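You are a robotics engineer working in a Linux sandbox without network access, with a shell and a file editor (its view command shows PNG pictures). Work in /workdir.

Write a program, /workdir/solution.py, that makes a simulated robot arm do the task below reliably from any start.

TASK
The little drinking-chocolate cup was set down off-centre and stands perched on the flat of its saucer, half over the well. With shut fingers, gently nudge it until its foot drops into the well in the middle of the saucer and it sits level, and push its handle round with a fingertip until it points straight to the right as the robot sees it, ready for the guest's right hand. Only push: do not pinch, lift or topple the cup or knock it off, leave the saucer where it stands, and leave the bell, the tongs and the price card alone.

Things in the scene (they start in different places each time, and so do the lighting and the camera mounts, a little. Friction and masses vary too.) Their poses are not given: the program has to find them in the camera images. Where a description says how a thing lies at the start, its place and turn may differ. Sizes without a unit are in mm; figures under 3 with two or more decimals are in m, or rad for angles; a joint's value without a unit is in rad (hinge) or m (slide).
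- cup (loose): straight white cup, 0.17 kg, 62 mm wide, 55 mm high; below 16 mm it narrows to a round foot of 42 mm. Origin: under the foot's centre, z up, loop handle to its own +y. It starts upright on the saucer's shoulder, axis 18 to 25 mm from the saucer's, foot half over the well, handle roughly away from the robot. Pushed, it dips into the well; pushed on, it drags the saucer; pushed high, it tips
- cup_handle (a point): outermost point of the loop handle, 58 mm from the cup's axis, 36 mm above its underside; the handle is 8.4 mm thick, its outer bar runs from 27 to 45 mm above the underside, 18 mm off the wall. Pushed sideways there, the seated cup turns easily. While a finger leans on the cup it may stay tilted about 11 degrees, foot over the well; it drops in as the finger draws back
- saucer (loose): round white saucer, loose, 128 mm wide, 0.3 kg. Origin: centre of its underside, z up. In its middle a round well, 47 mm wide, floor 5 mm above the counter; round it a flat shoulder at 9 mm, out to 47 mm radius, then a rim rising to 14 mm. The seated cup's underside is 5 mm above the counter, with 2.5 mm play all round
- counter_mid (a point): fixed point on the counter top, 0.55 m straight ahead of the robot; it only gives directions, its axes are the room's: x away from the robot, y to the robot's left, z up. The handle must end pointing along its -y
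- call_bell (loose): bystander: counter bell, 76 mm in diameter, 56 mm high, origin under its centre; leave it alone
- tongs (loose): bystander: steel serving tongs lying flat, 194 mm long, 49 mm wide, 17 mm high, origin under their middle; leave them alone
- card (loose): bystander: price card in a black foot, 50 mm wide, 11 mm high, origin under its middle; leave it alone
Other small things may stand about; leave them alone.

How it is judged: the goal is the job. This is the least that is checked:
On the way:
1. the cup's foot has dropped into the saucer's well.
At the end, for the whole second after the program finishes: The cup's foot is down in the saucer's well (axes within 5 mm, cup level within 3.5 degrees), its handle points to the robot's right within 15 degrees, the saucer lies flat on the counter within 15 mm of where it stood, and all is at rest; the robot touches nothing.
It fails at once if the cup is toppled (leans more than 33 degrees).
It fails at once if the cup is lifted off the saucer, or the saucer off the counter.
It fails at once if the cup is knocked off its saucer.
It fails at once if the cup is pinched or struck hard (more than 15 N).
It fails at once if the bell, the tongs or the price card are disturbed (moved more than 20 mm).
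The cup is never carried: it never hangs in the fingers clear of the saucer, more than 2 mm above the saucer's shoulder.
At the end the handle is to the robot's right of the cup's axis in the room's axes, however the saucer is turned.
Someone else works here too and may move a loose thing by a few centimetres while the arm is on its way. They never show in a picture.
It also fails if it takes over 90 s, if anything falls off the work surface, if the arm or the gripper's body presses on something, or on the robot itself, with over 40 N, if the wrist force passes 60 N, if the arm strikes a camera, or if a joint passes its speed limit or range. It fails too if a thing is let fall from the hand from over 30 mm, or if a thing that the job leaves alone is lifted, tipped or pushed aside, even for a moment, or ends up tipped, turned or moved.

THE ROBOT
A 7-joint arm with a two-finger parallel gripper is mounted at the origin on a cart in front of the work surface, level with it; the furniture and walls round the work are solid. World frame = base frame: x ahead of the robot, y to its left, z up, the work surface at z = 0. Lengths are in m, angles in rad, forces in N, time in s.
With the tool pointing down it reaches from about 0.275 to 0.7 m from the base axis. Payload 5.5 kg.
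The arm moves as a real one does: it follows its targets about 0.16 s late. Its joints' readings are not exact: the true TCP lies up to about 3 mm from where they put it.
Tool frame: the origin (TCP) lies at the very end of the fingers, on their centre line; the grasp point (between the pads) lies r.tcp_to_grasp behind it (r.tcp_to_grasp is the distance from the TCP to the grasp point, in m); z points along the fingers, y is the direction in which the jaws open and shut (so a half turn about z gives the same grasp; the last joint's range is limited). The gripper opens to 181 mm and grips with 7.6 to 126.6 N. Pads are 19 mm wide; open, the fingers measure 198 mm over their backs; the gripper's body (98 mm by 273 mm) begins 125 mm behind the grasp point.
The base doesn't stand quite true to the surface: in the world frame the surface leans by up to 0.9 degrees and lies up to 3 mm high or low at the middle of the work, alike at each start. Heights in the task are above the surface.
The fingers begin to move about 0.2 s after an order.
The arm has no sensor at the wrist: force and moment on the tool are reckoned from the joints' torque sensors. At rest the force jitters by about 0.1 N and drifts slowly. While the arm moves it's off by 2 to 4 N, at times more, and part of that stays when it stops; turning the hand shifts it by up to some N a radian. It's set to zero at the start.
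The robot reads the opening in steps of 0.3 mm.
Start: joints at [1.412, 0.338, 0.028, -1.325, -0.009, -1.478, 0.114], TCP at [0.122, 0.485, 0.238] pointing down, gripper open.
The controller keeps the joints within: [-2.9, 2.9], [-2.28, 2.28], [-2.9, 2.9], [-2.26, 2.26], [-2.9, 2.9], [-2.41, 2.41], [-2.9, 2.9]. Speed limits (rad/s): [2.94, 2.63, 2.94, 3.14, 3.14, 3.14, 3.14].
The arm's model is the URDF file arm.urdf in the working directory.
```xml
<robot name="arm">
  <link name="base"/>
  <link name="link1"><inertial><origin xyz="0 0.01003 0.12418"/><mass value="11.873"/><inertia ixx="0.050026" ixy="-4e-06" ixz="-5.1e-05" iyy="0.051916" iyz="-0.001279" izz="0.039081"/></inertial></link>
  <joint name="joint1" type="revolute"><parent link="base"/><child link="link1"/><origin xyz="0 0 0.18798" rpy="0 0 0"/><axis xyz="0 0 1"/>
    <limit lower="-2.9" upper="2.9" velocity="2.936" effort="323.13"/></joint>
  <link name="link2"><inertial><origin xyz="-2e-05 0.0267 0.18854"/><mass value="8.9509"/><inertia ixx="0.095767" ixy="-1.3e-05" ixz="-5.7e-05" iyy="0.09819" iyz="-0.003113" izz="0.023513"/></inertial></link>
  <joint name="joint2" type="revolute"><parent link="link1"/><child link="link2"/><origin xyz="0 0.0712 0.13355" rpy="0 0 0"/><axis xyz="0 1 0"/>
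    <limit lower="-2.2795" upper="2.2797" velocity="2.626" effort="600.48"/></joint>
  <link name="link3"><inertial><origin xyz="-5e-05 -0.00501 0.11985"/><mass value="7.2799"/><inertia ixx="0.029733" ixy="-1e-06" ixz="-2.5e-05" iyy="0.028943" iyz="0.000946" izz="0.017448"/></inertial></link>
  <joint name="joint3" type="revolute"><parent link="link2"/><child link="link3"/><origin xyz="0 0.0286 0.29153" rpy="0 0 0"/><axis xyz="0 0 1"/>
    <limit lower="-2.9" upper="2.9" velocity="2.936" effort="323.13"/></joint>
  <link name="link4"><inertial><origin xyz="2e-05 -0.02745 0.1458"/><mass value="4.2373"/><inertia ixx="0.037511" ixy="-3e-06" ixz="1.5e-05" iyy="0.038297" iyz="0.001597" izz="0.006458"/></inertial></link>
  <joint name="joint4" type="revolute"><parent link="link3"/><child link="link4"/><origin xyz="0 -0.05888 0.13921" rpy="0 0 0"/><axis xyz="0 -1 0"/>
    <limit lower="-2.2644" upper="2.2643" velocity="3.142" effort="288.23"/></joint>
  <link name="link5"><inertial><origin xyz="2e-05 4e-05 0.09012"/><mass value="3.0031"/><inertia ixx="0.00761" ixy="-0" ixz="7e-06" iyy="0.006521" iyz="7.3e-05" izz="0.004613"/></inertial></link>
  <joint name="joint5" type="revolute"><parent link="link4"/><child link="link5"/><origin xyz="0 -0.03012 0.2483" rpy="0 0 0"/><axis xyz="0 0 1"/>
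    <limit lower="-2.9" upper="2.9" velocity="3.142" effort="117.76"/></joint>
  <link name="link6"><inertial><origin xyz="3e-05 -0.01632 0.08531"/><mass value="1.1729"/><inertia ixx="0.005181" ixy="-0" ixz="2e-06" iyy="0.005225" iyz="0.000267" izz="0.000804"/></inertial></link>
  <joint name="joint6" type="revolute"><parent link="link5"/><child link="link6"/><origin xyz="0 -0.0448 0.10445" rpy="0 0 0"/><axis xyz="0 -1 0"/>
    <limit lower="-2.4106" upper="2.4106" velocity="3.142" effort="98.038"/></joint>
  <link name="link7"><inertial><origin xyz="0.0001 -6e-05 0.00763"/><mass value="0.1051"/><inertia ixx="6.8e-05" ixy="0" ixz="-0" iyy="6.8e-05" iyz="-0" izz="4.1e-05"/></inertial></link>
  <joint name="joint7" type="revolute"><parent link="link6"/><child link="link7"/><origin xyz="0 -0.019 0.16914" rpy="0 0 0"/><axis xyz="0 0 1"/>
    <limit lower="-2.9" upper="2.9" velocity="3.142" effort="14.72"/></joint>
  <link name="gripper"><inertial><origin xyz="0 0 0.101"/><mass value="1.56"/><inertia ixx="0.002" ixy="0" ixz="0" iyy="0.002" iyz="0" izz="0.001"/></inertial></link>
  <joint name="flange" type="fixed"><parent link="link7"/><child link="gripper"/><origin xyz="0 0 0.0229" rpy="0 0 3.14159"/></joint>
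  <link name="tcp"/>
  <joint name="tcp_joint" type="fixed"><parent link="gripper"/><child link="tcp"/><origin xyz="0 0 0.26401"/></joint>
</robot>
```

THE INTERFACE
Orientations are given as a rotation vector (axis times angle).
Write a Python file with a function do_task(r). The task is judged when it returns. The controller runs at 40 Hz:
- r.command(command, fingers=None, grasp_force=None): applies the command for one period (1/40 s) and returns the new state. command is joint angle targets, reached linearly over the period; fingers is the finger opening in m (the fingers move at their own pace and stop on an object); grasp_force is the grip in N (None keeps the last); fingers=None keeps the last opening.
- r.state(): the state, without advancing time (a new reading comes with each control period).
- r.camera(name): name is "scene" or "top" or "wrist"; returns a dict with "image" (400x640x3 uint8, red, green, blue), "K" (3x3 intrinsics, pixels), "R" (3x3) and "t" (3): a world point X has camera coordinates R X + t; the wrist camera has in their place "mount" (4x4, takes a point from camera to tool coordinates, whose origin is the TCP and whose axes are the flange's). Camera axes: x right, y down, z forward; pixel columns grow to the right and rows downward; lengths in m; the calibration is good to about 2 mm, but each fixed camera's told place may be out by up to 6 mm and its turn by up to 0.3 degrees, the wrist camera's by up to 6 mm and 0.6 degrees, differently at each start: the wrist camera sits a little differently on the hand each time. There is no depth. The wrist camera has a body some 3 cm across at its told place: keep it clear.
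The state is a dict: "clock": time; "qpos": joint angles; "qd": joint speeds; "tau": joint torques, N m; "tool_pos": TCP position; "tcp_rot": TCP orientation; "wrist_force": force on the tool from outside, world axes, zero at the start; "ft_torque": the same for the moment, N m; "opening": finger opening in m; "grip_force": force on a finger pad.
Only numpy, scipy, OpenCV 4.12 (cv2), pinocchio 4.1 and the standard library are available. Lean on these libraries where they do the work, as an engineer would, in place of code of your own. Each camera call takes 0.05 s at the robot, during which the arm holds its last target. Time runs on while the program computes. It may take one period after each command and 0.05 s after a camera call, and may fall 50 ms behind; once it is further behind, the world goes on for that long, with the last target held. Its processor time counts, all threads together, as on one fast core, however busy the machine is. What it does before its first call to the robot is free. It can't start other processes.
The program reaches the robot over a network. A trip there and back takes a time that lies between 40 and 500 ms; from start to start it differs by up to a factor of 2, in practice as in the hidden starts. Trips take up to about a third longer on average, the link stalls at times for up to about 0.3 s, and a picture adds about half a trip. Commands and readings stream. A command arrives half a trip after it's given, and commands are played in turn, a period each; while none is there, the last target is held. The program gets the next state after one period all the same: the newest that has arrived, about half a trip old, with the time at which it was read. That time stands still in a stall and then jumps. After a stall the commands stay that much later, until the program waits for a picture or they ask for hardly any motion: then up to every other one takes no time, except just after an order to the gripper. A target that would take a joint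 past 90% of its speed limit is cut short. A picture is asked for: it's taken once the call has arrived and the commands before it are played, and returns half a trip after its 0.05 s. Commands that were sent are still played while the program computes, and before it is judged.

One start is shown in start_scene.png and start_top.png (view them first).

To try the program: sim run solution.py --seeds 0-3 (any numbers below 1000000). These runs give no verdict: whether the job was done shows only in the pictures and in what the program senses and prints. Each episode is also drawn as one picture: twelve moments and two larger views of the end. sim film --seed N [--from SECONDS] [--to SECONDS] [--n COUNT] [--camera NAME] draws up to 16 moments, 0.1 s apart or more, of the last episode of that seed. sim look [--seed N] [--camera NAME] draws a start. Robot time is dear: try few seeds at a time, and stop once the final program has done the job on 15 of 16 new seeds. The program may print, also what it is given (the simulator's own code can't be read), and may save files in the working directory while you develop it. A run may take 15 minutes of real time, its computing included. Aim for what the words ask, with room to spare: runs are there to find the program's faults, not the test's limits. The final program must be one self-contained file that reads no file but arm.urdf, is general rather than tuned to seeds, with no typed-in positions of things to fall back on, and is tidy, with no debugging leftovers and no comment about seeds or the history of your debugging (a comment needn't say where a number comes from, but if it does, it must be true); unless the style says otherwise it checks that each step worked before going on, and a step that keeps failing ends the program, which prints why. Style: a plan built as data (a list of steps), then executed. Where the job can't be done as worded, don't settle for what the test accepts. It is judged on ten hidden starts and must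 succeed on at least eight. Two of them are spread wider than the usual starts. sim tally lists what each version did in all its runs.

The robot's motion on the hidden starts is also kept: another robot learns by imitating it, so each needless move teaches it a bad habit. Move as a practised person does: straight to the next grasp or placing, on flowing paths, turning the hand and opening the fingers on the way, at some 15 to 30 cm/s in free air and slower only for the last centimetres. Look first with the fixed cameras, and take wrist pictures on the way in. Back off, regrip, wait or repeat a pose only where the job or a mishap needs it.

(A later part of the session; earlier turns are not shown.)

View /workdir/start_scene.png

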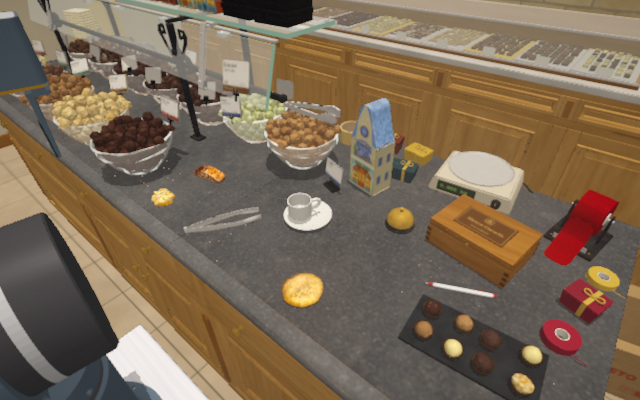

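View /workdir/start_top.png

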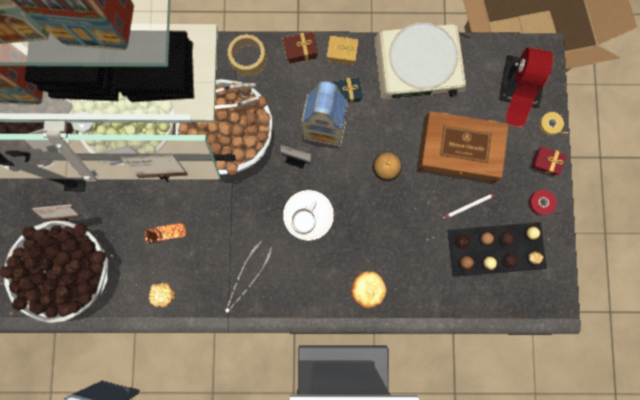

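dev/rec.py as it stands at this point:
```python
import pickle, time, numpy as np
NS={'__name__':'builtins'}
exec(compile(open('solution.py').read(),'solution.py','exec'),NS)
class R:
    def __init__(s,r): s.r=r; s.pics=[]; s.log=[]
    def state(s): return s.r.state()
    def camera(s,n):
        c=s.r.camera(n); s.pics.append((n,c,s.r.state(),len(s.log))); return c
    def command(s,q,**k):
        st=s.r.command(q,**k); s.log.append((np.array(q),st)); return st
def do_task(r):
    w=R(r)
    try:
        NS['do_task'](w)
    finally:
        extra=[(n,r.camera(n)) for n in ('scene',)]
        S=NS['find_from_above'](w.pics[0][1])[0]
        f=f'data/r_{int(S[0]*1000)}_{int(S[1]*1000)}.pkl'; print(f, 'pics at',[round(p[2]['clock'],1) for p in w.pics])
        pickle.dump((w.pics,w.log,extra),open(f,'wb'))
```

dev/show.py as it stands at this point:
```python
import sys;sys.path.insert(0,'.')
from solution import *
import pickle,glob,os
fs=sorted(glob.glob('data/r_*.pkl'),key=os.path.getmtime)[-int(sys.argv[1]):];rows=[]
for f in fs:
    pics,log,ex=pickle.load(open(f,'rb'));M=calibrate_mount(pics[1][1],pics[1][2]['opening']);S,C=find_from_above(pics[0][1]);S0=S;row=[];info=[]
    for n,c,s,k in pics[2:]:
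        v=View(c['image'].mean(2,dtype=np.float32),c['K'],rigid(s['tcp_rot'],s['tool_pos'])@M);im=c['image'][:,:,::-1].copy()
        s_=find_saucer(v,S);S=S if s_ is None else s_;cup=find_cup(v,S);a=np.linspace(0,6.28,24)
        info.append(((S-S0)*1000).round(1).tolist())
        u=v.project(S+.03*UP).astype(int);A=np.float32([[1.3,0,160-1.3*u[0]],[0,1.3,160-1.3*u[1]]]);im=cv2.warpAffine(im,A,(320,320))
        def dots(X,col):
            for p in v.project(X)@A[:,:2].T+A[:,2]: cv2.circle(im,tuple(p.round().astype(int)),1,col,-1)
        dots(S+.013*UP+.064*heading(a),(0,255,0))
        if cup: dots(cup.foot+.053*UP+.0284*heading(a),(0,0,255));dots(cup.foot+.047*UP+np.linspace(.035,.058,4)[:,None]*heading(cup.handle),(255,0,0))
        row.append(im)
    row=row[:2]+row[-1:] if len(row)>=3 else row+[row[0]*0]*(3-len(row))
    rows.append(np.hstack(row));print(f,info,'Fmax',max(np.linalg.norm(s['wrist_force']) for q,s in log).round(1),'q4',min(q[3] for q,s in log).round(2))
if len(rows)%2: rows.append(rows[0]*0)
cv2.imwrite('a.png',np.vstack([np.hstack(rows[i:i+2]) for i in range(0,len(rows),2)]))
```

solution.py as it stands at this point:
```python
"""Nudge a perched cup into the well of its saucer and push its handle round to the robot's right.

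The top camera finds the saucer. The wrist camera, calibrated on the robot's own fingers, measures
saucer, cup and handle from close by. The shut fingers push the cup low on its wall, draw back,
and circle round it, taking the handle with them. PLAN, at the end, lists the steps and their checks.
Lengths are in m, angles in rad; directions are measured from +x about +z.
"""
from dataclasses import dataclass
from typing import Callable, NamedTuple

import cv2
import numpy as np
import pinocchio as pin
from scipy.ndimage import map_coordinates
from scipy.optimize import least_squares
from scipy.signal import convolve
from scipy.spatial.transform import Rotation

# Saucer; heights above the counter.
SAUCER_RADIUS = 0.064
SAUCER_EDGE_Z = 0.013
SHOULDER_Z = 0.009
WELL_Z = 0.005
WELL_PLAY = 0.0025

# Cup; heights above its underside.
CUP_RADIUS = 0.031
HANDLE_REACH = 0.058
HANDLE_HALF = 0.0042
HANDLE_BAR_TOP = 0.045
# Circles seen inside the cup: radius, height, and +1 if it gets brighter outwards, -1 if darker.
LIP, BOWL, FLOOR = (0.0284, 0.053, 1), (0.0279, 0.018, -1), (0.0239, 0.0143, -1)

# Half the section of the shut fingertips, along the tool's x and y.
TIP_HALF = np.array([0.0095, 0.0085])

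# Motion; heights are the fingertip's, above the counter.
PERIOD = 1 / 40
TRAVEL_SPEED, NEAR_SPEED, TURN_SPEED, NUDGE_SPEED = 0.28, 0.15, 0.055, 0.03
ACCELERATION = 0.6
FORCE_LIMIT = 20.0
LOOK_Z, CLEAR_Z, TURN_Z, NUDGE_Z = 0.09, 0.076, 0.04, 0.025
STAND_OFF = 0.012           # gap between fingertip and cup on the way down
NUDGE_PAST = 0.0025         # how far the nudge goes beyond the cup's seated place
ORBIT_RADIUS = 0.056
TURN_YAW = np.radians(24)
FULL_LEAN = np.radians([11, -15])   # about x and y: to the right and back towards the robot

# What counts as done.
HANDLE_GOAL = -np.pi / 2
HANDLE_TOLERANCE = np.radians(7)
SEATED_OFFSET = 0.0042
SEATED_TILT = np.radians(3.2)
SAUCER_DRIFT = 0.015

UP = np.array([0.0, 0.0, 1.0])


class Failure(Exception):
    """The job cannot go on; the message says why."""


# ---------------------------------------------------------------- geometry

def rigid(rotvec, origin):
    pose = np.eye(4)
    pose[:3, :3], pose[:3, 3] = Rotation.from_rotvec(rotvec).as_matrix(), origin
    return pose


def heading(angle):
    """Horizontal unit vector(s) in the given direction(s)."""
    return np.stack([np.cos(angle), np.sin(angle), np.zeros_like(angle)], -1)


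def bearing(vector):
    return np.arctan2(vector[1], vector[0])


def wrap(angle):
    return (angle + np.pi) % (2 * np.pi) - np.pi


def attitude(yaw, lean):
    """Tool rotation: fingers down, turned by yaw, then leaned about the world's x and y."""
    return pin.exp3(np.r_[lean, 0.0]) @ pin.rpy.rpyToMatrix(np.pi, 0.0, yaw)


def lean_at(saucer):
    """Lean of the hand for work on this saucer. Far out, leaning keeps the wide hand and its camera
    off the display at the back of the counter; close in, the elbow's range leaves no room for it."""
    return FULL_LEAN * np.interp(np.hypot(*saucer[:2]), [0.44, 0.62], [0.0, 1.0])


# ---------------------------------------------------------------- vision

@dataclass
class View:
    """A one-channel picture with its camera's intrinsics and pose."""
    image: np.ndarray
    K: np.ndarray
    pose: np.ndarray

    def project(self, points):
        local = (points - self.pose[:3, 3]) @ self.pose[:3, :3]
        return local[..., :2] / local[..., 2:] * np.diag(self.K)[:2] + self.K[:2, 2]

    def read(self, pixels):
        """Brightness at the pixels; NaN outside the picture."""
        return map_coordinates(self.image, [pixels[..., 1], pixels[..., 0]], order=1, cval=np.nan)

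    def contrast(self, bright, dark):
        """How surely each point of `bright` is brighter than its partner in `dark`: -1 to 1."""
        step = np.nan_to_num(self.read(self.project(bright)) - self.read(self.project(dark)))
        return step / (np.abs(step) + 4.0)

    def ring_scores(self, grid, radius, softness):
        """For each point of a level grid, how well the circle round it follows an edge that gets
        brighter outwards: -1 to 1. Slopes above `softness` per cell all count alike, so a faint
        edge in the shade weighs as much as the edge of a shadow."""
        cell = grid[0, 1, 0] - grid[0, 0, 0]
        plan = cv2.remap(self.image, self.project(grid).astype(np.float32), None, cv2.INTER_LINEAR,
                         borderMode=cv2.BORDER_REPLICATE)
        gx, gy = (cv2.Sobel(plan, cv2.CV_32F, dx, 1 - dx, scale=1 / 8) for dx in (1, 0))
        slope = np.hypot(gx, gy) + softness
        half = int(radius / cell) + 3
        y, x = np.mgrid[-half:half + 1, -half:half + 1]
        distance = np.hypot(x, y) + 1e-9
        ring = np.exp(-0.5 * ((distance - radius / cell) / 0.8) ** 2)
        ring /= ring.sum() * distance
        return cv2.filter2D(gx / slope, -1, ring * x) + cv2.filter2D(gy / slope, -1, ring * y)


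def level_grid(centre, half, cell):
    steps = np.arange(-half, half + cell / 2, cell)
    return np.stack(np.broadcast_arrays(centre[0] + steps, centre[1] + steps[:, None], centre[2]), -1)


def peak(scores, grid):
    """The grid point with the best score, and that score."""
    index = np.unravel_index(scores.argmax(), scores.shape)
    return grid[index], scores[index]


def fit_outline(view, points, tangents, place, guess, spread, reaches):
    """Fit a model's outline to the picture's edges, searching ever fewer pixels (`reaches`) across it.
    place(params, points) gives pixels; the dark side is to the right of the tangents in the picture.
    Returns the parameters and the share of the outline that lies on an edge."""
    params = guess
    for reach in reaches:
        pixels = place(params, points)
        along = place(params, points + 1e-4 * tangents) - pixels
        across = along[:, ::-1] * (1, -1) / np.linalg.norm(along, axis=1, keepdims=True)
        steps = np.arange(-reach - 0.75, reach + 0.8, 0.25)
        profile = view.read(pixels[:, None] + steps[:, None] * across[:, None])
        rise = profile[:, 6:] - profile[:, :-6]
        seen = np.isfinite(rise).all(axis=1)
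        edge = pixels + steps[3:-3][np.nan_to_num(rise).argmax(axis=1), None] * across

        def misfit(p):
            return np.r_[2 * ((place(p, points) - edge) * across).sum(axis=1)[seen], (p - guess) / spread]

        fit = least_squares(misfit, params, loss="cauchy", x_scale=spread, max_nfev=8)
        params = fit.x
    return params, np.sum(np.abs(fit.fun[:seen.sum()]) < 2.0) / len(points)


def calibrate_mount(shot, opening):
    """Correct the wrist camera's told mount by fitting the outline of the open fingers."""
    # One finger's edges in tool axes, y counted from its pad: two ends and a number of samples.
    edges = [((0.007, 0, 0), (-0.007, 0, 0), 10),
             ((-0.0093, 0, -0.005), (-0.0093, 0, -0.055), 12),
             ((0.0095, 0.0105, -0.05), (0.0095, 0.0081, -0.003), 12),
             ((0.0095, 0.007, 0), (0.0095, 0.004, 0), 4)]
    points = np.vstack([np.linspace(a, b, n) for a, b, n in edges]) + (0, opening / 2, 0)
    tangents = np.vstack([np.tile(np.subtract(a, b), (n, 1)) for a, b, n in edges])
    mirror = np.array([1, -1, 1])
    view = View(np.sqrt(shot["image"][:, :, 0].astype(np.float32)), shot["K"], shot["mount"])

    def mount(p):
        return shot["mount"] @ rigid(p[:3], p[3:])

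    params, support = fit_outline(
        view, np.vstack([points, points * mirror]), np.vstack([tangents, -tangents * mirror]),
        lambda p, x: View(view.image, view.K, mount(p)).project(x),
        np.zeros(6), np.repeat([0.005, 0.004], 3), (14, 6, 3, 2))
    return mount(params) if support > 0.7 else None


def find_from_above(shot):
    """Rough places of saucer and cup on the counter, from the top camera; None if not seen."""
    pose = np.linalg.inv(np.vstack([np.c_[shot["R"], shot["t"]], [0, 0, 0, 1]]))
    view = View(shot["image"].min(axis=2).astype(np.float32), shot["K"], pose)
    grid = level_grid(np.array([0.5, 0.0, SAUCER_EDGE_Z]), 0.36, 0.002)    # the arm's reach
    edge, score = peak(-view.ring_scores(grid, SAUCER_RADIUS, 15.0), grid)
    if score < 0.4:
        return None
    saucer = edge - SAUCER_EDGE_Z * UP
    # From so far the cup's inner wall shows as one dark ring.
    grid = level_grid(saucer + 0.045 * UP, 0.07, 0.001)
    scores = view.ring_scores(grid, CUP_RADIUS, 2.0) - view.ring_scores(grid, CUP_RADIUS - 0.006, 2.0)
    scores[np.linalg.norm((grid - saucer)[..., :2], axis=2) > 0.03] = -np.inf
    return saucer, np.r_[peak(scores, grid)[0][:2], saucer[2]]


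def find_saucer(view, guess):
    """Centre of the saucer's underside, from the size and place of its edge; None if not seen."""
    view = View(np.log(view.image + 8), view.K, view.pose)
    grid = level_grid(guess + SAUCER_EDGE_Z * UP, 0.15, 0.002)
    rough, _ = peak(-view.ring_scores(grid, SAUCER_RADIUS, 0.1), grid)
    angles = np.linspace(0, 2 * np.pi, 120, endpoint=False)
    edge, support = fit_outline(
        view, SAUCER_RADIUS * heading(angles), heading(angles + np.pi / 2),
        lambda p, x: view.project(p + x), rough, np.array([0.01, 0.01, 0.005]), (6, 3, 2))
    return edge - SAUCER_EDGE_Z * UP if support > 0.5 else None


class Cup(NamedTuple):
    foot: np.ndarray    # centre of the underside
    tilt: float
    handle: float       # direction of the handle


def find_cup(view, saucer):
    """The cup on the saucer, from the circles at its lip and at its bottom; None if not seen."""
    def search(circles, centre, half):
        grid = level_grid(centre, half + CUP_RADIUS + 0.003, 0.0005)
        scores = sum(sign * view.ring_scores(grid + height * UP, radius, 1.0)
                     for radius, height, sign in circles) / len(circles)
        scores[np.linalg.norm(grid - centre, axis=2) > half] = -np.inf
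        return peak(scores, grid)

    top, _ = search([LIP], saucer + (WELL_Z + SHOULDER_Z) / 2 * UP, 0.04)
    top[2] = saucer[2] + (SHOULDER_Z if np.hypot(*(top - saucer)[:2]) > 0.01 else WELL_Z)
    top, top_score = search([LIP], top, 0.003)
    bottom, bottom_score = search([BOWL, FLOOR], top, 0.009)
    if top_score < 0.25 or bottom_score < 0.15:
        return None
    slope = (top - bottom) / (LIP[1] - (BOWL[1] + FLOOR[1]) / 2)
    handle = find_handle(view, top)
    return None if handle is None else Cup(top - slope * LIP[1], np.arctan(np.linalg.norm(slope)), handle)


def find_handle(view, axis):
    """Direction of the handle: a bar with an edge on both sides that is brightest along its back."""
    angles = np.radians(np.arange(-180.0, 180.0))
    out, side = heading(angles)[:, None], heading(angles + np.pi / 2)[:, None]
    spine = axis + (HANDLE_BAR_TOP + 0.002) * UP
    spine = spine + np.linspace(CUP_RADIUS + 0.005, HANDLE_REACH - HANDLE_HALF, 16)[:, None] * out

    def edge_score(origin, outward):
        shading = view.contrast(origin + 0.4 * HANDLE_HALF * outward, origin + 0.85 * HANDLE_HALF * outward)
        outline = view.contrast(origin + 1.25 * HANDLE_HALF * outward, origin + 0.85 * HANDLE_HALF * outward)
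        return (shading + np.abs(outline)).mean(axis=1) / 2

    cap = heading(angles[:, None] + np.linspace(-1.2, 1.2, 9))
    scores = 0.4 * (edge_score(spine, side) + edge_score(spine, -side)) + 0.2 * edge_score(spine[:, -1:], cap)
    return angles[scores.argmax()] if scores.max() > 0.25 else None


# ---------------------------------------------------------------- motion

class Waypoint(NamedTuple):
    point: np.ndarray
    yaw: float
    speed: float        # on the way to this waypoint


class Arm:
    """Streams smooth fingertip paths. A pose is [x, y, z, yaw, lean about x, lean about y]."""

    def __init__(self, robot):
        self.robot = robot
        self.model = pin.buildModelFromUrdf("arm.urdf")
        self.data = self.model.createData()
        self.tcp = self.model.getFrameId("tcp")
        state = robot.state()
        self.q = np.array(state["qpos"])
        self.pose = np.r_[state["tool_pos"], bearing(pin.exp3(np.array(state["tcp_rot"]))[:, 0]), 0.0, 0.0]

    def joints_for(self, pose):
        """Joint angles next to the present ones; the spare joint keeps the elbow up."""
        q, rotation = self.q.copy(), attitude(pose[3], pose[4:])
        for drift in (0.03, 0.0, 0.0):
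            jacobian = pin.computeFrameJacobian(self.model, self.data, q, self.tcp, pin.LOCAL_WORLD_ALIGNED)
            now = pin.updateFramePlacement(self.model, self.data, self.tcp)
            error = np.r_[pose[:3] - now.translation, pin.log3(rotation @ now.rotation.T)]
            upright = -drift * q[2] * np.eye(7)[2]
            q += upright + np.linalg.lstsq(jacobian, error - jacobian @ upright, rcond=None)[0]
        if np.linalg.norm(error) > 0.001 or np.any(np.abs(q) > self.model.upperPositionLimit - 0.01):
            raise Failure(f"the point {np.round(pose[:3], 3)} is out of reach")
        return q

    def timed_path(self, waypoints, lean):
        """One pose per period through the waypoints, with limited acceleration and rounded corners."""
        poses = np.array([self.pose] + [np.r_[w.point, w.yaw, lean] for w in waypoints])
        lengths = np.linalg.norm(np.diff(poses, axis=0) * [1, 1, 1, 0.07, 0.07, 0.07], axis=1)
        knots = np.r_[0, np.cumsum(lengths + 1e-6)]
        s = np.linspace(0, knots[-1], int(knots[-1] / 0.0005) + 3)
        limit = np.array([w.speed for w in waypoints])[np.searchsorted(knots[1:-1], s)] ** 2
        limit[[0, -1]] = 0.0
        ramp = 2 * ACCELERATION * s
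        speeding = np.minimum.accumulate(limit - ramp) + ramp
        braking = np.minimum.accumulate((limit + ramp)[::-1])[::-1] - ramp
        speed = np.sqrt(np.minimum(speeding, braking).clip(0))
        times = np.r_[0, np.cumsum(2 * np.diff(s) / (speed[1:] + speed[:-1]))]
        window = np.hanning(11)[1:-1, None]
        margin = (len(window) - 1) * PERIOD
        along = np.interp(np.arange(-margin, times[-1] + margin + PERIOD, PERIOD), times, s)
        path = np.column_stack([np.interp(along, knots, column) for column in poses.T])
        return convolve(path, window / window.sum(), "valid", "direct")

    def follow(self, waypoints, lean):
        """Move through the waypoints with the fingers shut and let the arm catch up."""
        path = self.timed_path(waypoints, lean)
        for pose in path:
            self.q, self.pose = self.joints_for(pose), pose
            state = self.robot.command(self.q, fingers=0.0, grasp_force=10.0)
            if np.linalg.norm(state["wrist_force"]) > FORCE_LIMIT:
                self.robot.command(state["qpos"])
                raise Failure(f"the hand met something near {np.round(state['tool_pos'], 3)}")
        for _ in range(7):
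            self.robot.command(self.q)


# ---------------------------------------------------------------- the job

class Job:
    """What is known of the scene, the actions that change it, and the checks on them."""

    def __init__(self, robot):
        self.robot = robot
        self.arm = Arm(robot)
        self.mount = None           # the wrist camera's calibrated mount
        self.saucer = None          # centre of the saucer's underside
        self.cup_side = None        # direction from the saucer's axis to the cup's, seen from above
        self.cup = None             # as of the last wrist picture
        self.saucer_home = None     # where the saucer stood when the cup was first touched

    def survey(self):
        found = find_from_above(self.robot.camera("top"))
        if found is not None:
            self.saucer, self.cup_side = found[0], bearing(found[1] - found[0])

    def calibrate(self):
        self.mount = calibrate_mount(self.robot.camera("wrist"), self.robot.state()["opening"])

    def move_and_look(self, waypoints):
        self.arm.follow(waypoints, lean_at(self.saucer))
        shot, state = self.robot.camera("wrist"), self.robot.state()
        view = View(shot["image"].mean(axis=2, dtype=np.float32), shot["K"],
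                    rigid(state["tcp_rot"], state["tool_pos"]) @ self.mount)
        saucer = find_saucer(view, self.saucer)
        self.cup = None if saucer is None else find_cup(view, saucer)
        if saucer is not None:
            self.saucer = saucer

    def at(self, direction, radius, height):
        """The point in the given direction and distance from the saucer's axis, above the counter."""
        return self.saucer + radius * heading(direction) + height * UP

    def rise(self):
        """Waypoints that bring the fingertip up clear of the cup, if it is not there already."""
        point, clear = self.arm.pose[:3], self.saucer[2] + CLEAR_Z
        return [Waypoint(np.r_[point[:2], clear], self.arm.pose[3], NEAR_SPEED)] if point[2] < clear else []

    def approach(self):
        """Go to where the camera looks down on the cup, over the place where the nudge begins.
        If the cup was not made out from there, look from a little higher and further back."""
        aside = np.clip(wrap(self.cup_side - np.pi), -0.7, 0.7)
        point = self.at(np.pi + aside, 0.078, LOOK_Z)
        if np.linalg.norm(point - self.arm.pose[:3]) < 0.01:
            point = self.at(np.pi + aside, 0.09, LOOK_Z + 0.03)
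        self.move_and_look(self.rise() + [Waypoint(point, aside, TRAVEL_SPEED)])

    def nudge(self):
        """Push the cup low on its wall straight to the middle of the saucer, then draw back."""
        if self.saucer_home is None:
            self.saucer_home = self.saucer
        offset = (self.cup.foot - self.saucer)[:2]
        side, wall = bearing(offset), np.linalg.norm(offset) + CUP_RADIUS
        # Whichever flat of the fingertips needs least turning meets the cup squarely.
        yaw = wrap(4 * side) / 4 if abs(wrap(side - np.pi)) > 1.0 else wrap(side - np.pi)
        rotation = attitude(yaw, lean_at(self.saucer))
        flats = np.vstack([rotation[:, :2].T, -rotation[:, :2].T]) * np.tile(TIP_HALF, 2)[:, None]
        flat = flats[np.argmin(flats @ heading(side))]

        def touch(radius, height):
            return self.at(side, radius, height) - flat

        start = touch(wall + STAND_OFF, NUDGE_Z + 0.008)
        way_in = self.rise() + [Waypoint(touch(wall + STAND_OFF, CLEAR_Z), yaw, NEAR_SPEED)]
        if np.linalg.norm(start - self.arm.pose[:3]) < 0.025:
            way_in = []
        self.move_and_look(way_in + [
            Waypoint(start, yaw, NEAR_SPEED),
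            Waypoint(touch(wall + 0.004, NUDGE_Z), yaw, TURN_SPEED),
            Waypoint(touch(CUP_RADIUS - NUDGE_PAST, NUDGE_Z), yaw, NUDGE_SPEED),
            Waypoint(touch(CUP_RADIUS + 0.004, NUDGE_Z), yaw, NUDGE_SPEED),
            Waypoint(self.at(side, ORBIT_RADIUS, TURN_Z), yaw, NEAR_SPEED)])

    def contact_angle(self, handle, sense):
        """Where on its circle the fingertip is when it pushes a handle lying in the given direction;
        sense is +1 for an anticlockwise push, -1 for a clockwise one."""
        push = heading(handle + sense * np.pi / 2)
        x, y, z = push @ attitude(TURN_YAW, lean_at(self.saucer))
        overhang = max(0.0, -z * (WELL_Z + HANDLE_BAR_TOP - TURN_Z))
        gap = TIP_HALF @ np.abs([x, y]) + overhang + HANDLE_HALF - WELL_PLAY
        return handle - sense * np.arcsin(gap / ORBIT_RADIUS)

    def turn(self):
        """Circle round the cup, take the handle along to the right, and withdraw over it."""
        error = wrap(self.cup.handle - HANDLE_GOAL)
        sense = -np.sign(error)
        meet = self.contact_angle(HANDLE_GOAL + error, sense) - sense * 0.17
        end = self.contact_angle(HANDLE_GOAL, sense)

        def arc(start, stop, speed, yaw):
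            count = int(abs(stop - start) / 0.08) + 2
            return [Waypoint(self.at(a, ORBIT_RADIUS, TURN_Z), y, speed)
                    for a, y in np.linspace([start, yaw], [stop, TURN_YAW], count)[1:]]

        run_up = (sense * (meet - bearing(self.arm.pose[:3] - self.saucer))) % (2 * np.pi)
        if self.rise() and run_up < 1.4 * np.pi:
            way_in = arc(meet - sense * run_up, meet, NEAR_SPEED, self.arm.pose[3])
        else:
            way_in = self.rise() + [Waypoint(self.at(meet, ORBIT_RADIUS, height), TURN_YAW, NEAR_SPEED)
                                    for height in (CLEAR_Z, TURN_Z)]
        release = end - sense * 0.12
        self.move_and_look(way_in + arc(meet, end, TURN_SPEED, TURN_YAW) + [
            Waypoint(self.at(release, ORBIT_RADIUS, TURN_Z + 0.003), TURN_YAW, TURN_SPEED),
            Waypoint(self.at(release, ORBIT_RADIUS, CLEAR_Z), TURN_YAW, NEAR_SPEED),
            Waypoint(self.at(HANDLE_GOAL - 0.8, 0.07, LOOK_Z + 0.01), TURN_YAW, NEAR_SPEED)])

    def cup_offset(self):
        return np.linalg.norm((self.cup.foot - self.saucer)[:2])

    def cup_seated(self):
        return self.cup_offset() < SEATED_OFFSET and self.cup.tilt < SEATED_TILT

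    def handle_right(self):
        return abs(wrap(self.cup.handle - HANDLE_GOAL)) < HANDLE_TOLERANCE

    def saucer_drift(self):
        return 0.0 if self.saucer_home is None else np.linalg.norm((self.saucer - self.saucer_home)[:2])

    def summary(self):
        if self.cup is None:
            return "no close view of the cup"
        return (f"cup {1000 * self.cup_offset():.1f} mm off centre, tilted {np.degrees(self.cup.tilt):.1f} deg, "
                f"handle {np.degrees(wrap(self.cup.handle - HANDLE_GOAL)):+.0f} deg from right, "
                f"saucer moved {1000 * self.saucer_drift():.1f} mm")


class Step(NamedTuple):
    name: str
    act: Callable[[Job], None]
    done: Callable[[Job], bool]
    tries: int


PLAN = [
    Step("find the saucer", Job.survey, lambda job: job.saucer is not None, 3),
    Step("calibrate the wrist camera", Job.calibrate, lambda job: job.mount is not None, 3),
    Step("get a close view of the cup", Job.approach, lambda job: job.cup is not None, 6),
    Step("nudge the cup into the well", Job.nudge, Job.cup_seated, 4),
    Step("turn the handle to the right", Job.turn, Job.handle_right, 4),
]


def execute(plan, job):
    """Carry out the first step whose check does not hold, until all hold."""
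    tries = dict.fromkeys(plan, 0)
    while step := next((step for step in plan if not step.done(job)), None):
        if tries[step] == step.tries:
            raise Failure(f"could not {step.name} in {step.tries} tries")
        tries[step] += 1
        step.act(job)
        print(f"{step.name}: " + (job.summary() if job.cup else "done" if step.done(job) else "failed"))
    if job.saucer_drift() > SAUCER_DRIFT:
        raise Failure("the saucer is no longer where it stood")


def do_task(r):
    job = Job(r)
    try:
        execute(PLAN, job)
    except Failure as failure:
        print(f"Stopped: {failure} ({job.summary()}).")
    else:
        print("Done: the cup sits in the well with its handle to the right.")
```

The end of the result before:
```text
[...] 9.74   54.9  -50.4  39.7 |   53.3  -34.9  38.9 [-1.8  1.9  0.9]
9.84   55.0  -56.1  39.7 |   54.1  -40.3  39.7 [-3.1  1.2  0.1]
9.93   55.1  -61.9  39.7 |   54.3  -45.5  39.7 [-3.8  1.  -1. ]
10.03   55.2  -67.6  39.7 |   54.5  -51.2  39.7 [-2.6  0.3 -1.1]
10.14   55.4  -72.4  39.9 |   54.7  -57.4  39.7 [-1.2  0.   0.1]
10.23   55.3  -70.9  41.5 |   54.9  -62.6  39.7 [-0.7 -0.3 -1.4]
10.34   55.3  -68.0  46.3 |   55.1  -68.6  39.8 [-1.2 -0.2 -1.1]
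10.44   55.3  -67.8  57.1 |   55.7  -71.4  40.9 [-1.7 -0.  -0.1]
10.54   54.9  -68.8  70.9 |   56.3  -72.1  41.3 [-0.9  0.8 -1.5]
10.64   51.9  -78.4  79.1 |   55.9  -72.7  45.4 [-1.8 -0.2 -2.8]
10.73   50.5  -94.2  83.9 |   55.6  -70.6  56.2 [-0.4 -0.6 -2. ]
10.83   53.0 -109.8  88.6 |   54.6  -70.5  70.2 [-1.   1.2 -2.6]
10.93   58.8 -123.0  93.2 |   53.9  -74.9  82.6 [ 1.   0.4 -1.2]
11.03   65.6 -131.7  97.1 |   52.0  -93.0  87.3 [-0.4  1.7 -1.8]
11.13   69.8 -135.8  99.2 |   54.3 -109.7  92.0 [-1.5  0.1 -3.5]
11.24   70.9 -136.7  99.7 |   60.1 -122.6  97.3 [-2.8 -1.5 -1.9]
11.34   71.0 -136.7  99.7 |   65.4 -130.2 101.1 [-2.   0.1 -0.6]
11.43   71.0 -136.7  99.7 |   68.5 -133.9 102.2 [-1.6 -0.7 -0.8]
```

```bash
cd /workdir; python - <<'E'
s=open('solution.py').read()
def rep(a,b):
    global s
    assert s.count(a)==1,a
    s=s.replace(a,b)
rep("0.09, 0.076, 0.04, 0.025","0.09, 0.08, 0.04, 0.026")
rep('''    def move_and_look(self, waypoints):
        self.arm.follow(waypoints, lean_at(self.saucer))
''','''    def move_and_look(self, waypoints, lean):
        self.arm.follow(waypoints, lean)
''')
rep("[Waypoint(point, aside, TRAVEL_SPEED)])","[Waypoint(point, aside, TRAVEL_SPEED)], lean_at(self.saucer))")
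a=s.index("        offset = (self.cup.foot");b=s.index("    def cup_offset")
s=s[:a]+'''        wall = self.cup_offset() + CUP_RADIUS
        from_handle = wrap(bearing(self.cup.foot - self.saucer) - self.cup.handle)
        side = self.cup.handle + np.copysign(max(abs(from_handle), HANDLE_BERTH), from_handle)
        # A flat of the fingertips meets the cup squarely: the front one if the cup is on the near side.
        yaw = wrap(side - np.pi) if abs(wrap(side - np.pi)) < 1.0 else wrap(4 * side) / 4
        # The fingers must not lean over the cup, or they would push on its lip.
        lean, across = lean_at(self.saucer), heading(side + np.pi / 2)[:2]
        lean = lean - min(0.0, lean @ across) * across
        flats = attitude(yaw, lean)[:, :2].T * TIP_HALF[:, None]
        flat = min([*flats, *-flats], key=lambda middle: middle @ heading(side))

        def touch(radius, height):
            return self.at(side, radius, height) - flat

        start = touch(wall + STAND_OFF, NUDGE_Z + 0.008)
        way_in = self.rise() + [Waypoint(touch(wall + STAND_OFF, CLEAR_Z), yaw, NEAR_SPEED)]
        if np.linalg.norm(start - self.arm.pose[:3]) < 0.02:
            way_in = []
        self.move_and_look(way_in + [
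            Waypoint(start, yaw, NEAR_SPEED),
            Waypoint(touch(wall + 0.004, NUDGE_Z), yaw, TURN_SPEED),
            Waypoint(touch(CUP_RADIUS - NUDGE_PAST, NUDGE_Z), yaw, NUDGE_SPEED),
            Waypoint(touch(CUP_RADIUS + 0.004, NUDGE_Z), yaw, NUDGE_SPEED),
            Waypoint(self.at(side, ORBIT_RADIUS, TURN_Z), yaw, NEAR_SPEED)], lean)

    def contact_angle(self, handle, sense):
        """Where on its circle the fingertip is when it pushes a handle lying in the given direction;
        sense is +1 for an anticlockwise push, -1 for a clockwise one."""
        push = heading(handle + sense * np.pi / 2)
        x, y, z = push @ attitude(TURN_YAW, lean_at(self.saucer))
        overhang = max(0.0, -z * (WELL_Z + HANDLE_BAR_TOP - TURN_Z))
        gap = TIP_HALF @ np.abs([x, y]) + overhang + HANDLE_HALF
        return handle - sense * np.arcsin(gap / ORBIT_RADIUS)

    def turn(self):
        """Circle round the cup, take the handle along to the right, and withdraw over it."""
        error = wrap(self.cup.handle - HANDLE_GOAL)
        sense = -np.sign(error)
        meet = self.contact_angle(HANDLE_GOAL + error, sense) - sense * 0.15
        end = self.contact_angle(HANDLE_GOAL, sense)
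        release = end - sense * 0.12

        def arc(start, stop, speed, yaw):
            """Along the circle, turning the hand from `yaw` over the first half."""
            shares = np.linspace(0, 1, int(abs(stop - start) / 0.08) + 2)[1:]
            return [Waypoint(self.at(start + share * (stop - start), ORBIT_RADIUS, TURN_Z),
                             np.interp(share, [0, 0.5], [yaw, TURN_YAW]), speed) for share in shares]

        run_up = (sense * (meet - bearing(self.arm.pose[:3] - self.saucer))) % (2 * np.pi)
        if self.rise() and run_up < 1.4 * np.pi:
            way_in = arc(meet - sense * run_up, meet, NEAR_SPEED, self.arm.pose[3])
        else:
            way_in = self.rise() + [
                Waypoint(self.at(meet - sense * 0.1, ORBIT_RADIUS, height), TURN_YAW, NEAR_SPEED)
                for height in (CLEAR_Z, TURN_Z)]
        way_out = [Waypoint(self.at(release, ORBIT_RADIUS, TURN_Z + 0.003), TURN_YAW, TURN_SPEED),
                   Waypoint(self.at(release, ORBIT_RADIUS, CLEAR_Z), TURN_YAW, NEAR_SPEED),
                   Waypoint(self.at(HANDLE_GOAL - 0.8, 0.07, LOOK_Z + 0.01), TURN_YAW, NEAR_SPEED)]
        self.move_and_look(way_in + arc(meet, end, TURN_SPEED, TURN_YAW) + way_out, lean_at(self.saucer))

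'''+s[b:]
rep("WELL_PLAY = 0.0025\n","")
rep("ORBIT_RADIUS = 0.056\n","HANDLE_BERTH = 0.75         # a nudge keeps at least this angle from the handle\nORBIT_RADIUS = 0.056        # the circle on which the fingertip goes round the cup\n")
open('solution.py','w').write(s)
E
sim run dev/rec.py --seeds 141,138,115,120,136,111,117,106 | grep -v "done$"; python dev/show.py 8
sed -n '1,/^S=/p' dev/clear.py > dev/clear3.py; cat >> dev/clear3.py <<'E'
import pickle,glob,os,sys
for f in sorted(glob.glob('data/r_*.pkl'),key=os.path.getmtime)[-int(sys.argv[1]):]:
    pics,log,ex=pickle.load(open(f,'rb'));print(f,round(1000*min(cl(s['tool_pos'],Ro.from_rotvec(s['tcp_rot']).as_matrix()) for q,s in log)))
E
python dev/clear3.py 12
```

View /workdir/a.png

```text
seed 141: ran (13.34 s, 0.23 s of it while the program computed)
  peaks (forces smoothed over 0.04 s; joint_speed as a share of its limit): {'wrist_N': 2.77, 'joint_speed': 0.32}
  printed:
    get a close view of the cup: cup 20.8 mm off centre, tilted 0.8 deg, handle +65 deg from right, saucer moved 0.0 mm
    nudge the cup into the well: cup 3.0 mm off centre, tilted 1.7 deg, handle +66 deg from right, saucer moved 1.6 mm
    turn the handle to the right: cup 2.1 mm off centre, tilted 0.8 deg, handle +1 deg from right, saucer moved 3.3 mm
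    Done: the cup sits in the well with its handle to the right.
    data/r_654_144.pkl pics at [0.2, 0.6, 3.9, 7.0, 11.5]
seed 138: ran (12.92 s, 0.23 s of it while the program computed)
  peaks (forces smoothed over 0.04 s; joint_speed as a share of its limit): {'wrist_N': 2.38, 'joint_speed': 0.23}
  printed:
    get a close view of the cup: cup 19.2 mm off centre, tilted 0.8 deg, handle +104 deg from right, saucer moved 0.0 mm
    nudge the cup into the well: cup 1.0 mm off centre, tilted 0.8 deg, handle +105 deg from right, saucer moved 2.4 mm
    turn the handle to the right: cup 2.1 mm off centre, tilted 0.8 deg, handle +0 deg from right, saucer moved 1.4 mm
    Done: the cup sits in the well with its handle to the right.
    data/r_446_162.pkl pics at [0.2, 0.5, 3.3, 6.3, 11.3]
seed 115: ran (13.72 s, 0.23 s of it while the program computed)
  peaks (forces smoothed over 0.04 s; joint_speed as a share of its limit): {'wrist_N': 2.37, 'joint_speed': 0.34}
  printed:
    get a close view of the cup: cup 24.2 mm off centre, tilted 1.6 deg, handle +106 deg from right, saucer moved 0.0 mm
    nudge the cup into the well: cup 2.5 mm off centre, tilted 0.8 deg, handle +100 deg from right, saucer moved 2.8 mm
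    turn the handle to the right: cup 2.4 mm off centre, tilted 0.8 deg, handle +1 deg from right, saucer moved 2.8 mm
    Done: the cup sits in the well with its handle to the right.
    data/r_450_-91.pkl pics at [0.2, 0.4, 4.0, 7.1, 12.1]
seed 120: ran (14.17 s, 0.17 s of it while the program computed)
  peaks (forces smoothed over 0.04 s; joint_speed as a share of its limit): {'wrist_N': 2.76, 'joint_speed': 0.29}
  printed:
    get a close view of the cup: cup 19.6 mm off centre, tilted 1.7 deg, handle +95 deg from right, saucer moved 0.0 mm
    nudge the cup into the well: cup 3.0 mm off centre, tilted 1.7 deg, handle +96 deg from right, saucer moved 1.2 mm
    turn the handle to the right: cup 3.8 mm off centre, tilted 1.6 deg, handle +1 deg from right, saucer moved 1.1 mm
    Done: the cup sits in the well with its handle to the right.
    data/r_680_-51.pkl pics at [0.2, 0.6, 4.5, 7.5, 12.4]
seed 136: ran (13.27 s, 0.15 s of it while the program computed)
  peaks (forces smoothed over 0.04 s; joint_speed as a share of its limit): {'wrist_N': 2.38, 'joint_speed': 0.35}
  printed:
    get a close view of the cup: cup 19.4 mm off centre, tilted 0.8 deg, handle +74 deg from right, saucer moved 0.0 mm
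    nudge the cup into the well: cup 2.1 mm off centre, tilted 1.1 deg, handle +76 deg from right, saucer moved 2.4 mm
    turn the handle to the right: cup 3.0 mm off centre, tilted 1.7 deg, handle +0 deg from right, saucer moved 1.0 mm
    Done: the cup sits in the well with its handle to the right.
    data/r_540_-119.pkl pics at [0.2, 0.5, 4.1, 7.0, 11.6]
seed 111: ran (22.29 s, 0.36 s of it while the program computed)
  peaks (forces smoothed over 0.04 s; joint_speed as a share of its limit): {'wrist_N': 2.49, 'joint_speed': 0.35}
  printed:
    get a close view of the cup: cup 23.3 mm off centre, tilted 0.0 deg, handle +71 deg from right, saucer moved 0.0 mm
    nudge the cup into the well: cup 2.1 mm off centre, tilted 0.0 deg, handle +65 deg from right, saucer moved 2.6 mm
    turn the handle to the right: cup 2.8 mm off centre, tilted 0.8 deg, handle +10 deg from right, saucer moved 2.0 mm
    turn the handle to the right: cup 2.8 mm off centre, tilted 0.8 deg, handle +9 deg from right, saucer moved 1.8 mm
    turn the handle to the right: cup 2.8 mm off centre, tilted 0.8 deg, handle +10 deg from right, saucer moved 1.8 mm
    turn the handle to the right: cup 2.8 mm off centre, tilted 0.8 deg, handle +9 deg from right, saucer moved 1.8 mm
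    Stopped: could not turn the handle to the right in 4 tries (cup 2.8 mm off centre, tilted 0.8 deg, handle +9 deg from right, saucer moved 1.8 mm).
    data/r_570_30.pkl pics at [0.2, 0.4, 3.7, 6.7, 11.0, 14.3, 17.4, 20.7]
seed 117: ran (13.69 s, 0.2 s of it while the program computed)
  peaks (forces smoothed over 0.04 s; joint_speed as a share of its limit): {'wrist_N': 2.38, 'joint_speed': 0.31}
  printed:
    get a close view of the cup: cup 21.5 mm off centre, tilted 0.8 deg, handle +78 deg from right, saucer moved 0.0 mm
    nudge the cup into the well: cup 2.5 mm off centre, tilted 0.0 deg, handle +80 deg from right, saucer moved 2.8 mm
    turn the handle to the right: cup 1.8 mm off centre, tilted 0.0 deg, handle +0 deg from right, saucer moved 2.2 mm
    Done: the cup sits in the well with its handle to the right.
    data/r_482_-65.pkl pics at [0.2, 0.6, 4.0, 7.2, 11.9]
seed 106: ran (13.03 s, 0.15 s of it while the program computed)
  peaks (forces smoothed over 0.04 s; joint_speed as a share of its limit): {'wrist_N': 2.44, 'joint_speed': 0.34}
  printed:
    get a close view of the cup: cup 20.0 mm off centre, tilted 1.1 deg, handle +51 deg from right, saucer moved 0.0 mm
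    nudge the cup into the well: cup 1.0 mm off centre, tilted 0.8 deg, handle +50 deg from right, saucer moved 1.5 mm
    turn the handle to the right: cup 2.5 mm off centre, tilted 0.0 deg, handle -2 deg from right, saucer moved 1.3 mm
    Done: the cup sits in the well with its handle to the right.
    data/r_588_8.pkl pics at [0.2, 0.5, 4.1, 7.1, 11.3]
seed 106 drawn, picture: /workdir/pics/film_24_106.png
seed 111 drawn, picture: /workdir/pics/film_24_111.png
seed 115 drawn, picture: /workdir/pics/film_24_115.png
seed 117 drawn, picture: /workdir/pics/film_24_117.png
seed 120 drawn, picture: /workdir/pics/film_24_120.png
seed 136 drawn, picture: /workdir/pics/film_24_136.png
seed 138 drawn, picture: /workdir/pics/film_24_138.png
seed 141 drawn, picture: /workdir/pics/film_24_141.png
8 run
data/r_446_162.pkl [[-0.4, 4.6, -1.8], [-2.1, 6.3, -2.0], [-1.5, 5.4, -1.9]] Fmax 5.9 q4 -2.01
data/r_654_144.pkl [[4.9, 7.7, -1.1], [3.4, 7.3, -1.6], [3.3, 4.8, -1.9]] Fmax 7.7 q4 -1.75
data/r_450_-91.pkl [[5.3, 1.2, 1.2], [2.6, 1.9, 1.1], [2.6, 1.7, 0.9]] Fmax 5.5 q4 -2.01
data/r_680_-51.pkl [[1.3, 9.5, 0.6], [0.1, 9.4, 0.4], [0.2, 9.8, 0.1]] Fmax 5.4 q4 -1.86
data/r_540_-119.pkl [[-3.5, -7.5, 1.3], [-4.1, -5.2, 0.9], [-4.2, -6.8, 0.9]] Fmax 4.2 q4 -1.98
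data/r_482_-65.pkl [[7.5, -4.0, 2.3], [5.4, -2.3, 1.4], [5.8, -2.6, 1.1]] Fmax 9.2 q4 -1.97
data/r_588_8.pkl [[4.2, 4.4, 0.5], [2.6, 4.5, 0.0], [2.9, 4.0, -0.1]] Fmax 7.1 q4 -1.89
data/r_570_30.pkl [[1.7, 6.3, 0.7], [-0.6, 7.5, -0.7], [-0.1, 7.2, -0.4], [0.2, 7.2, -0.3], [0.2, 7.2, -0.3], [0.1, 7.2, -0.3]] Fmax 6.0 q4 -1.88
data/r_464_164.pkl 102
data/r_596_-59.pkl 120
data/r_488_78.pkl 116
data/r_654_130.pkl 12
data/r_446_162.pkl 108
data/r_654_144.pkl 5
data/r_450_-91.pkl 214
data/r_680_-51.pkl 61
data/r_540_-119.pkl 199
data/r_482_-65.pkl 186
data/r_588_8.pkl 107
data/r_570_30.pkl 108
```

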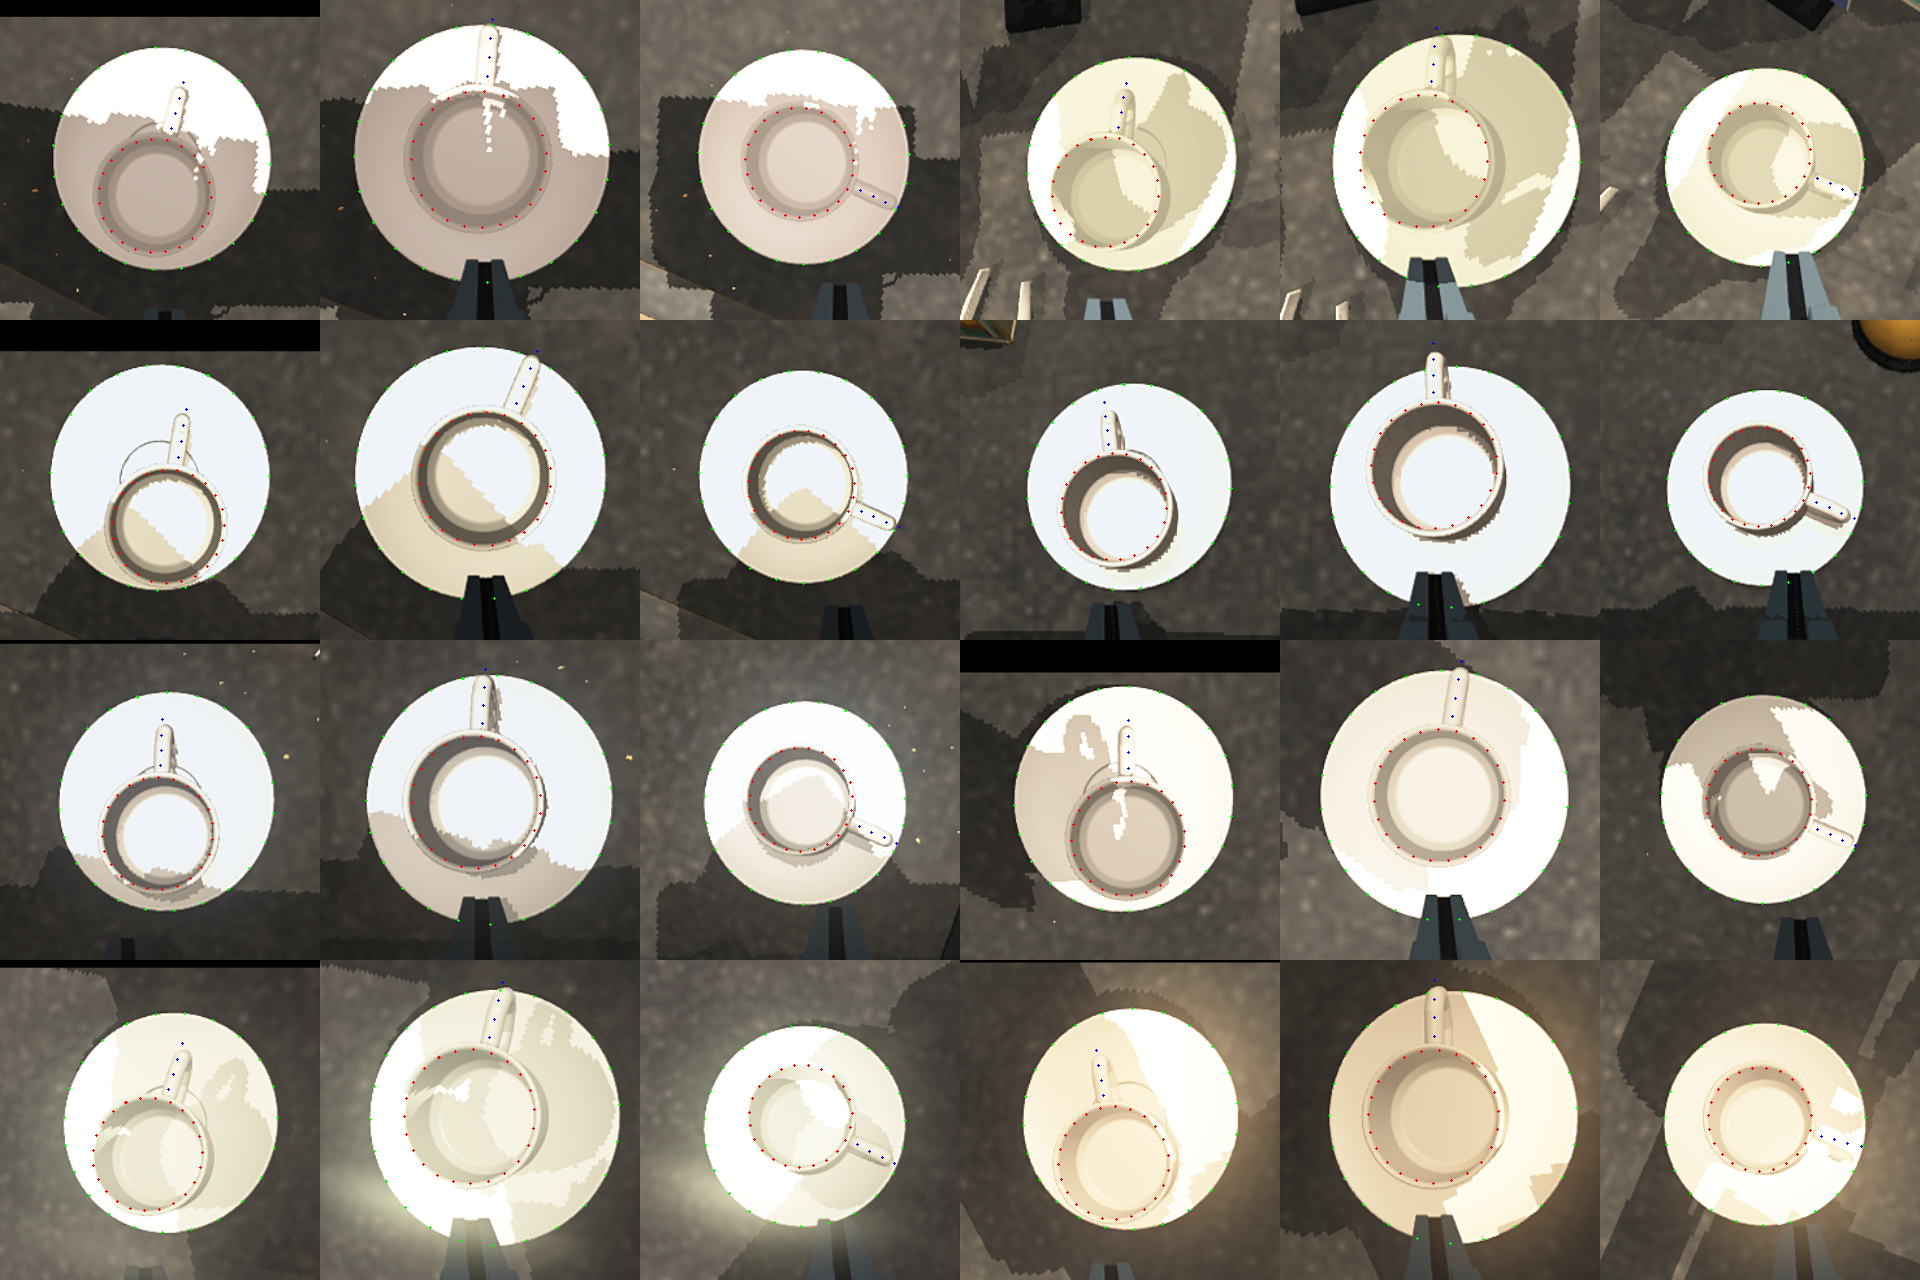

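```bash
cd /workdir; cat > dev/cache.py <<'E'
import sys;sys.path.insert(0,'.')
from solution import *
import pickle,glob,os
out=[]
for f in sorted(glob.glob('data/r_*.pkl'),key=os.path.getmtime):
    pics,log,ex=pickle.load(open(f,'rb'));M=calibrate_mount(pics[1][1],pics[1][2]['opening']);S,C=find_from_above(pics[0][1])
    for i,(n,c,s,k) in enumerate(pics[2:]):
        T=rigid(s['tcp_rot'],s['tool_pos'])@M;v=View(c['image'].mean(2,dtype=np.float32),c['K'],T);S=find_saucer(v,S);cup=find_cup(v,S)
        out.append((f[7:-4]+f':{i}',c['image'],c['K'],T,S,cup and tuple(cup)))
pickle.dump(out,open('data/cache.pkl','wb'))
t=[]
for n,im,K,T,S,cup in out:
    if not cup: print('none',n);continue
    v=View(im,K,T);a=np.arange(-.017,.017,.0002);o=heading(cup[2]);sd=heading(cup[2]+np.pi/2)
    X=cup[0]+.047*UP+(a+.045)[None,:,None]*o+a[:,None,None]*sd
    p=cv2.remap(im.min(2),v.project(X).astype(np.float32),None,cv2.INTER_LINEAR).astype(np.float32);lo,hi=np.percentile(p[:,:130],[3,99]);p=((p-lo)/(hi-lo)*255).clip(0,255).astype(np.uint8)
    p=cv2.cvtColor(p,cv2.COLOR_GRAY2BGR);cv2.putText(p,n,(0,12),0,.45,(0,0,255));p[85,::6]=(255,0,0);t.append(p)
while len(t)%10: t.append(t[0]*0)
cv2.imwrite('a.png',np.vstack([np.hstack(t[i:i+10]) for i in range(0,len(t),10)]))
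E
python dev/cache.py
```

View /workdir/a.png

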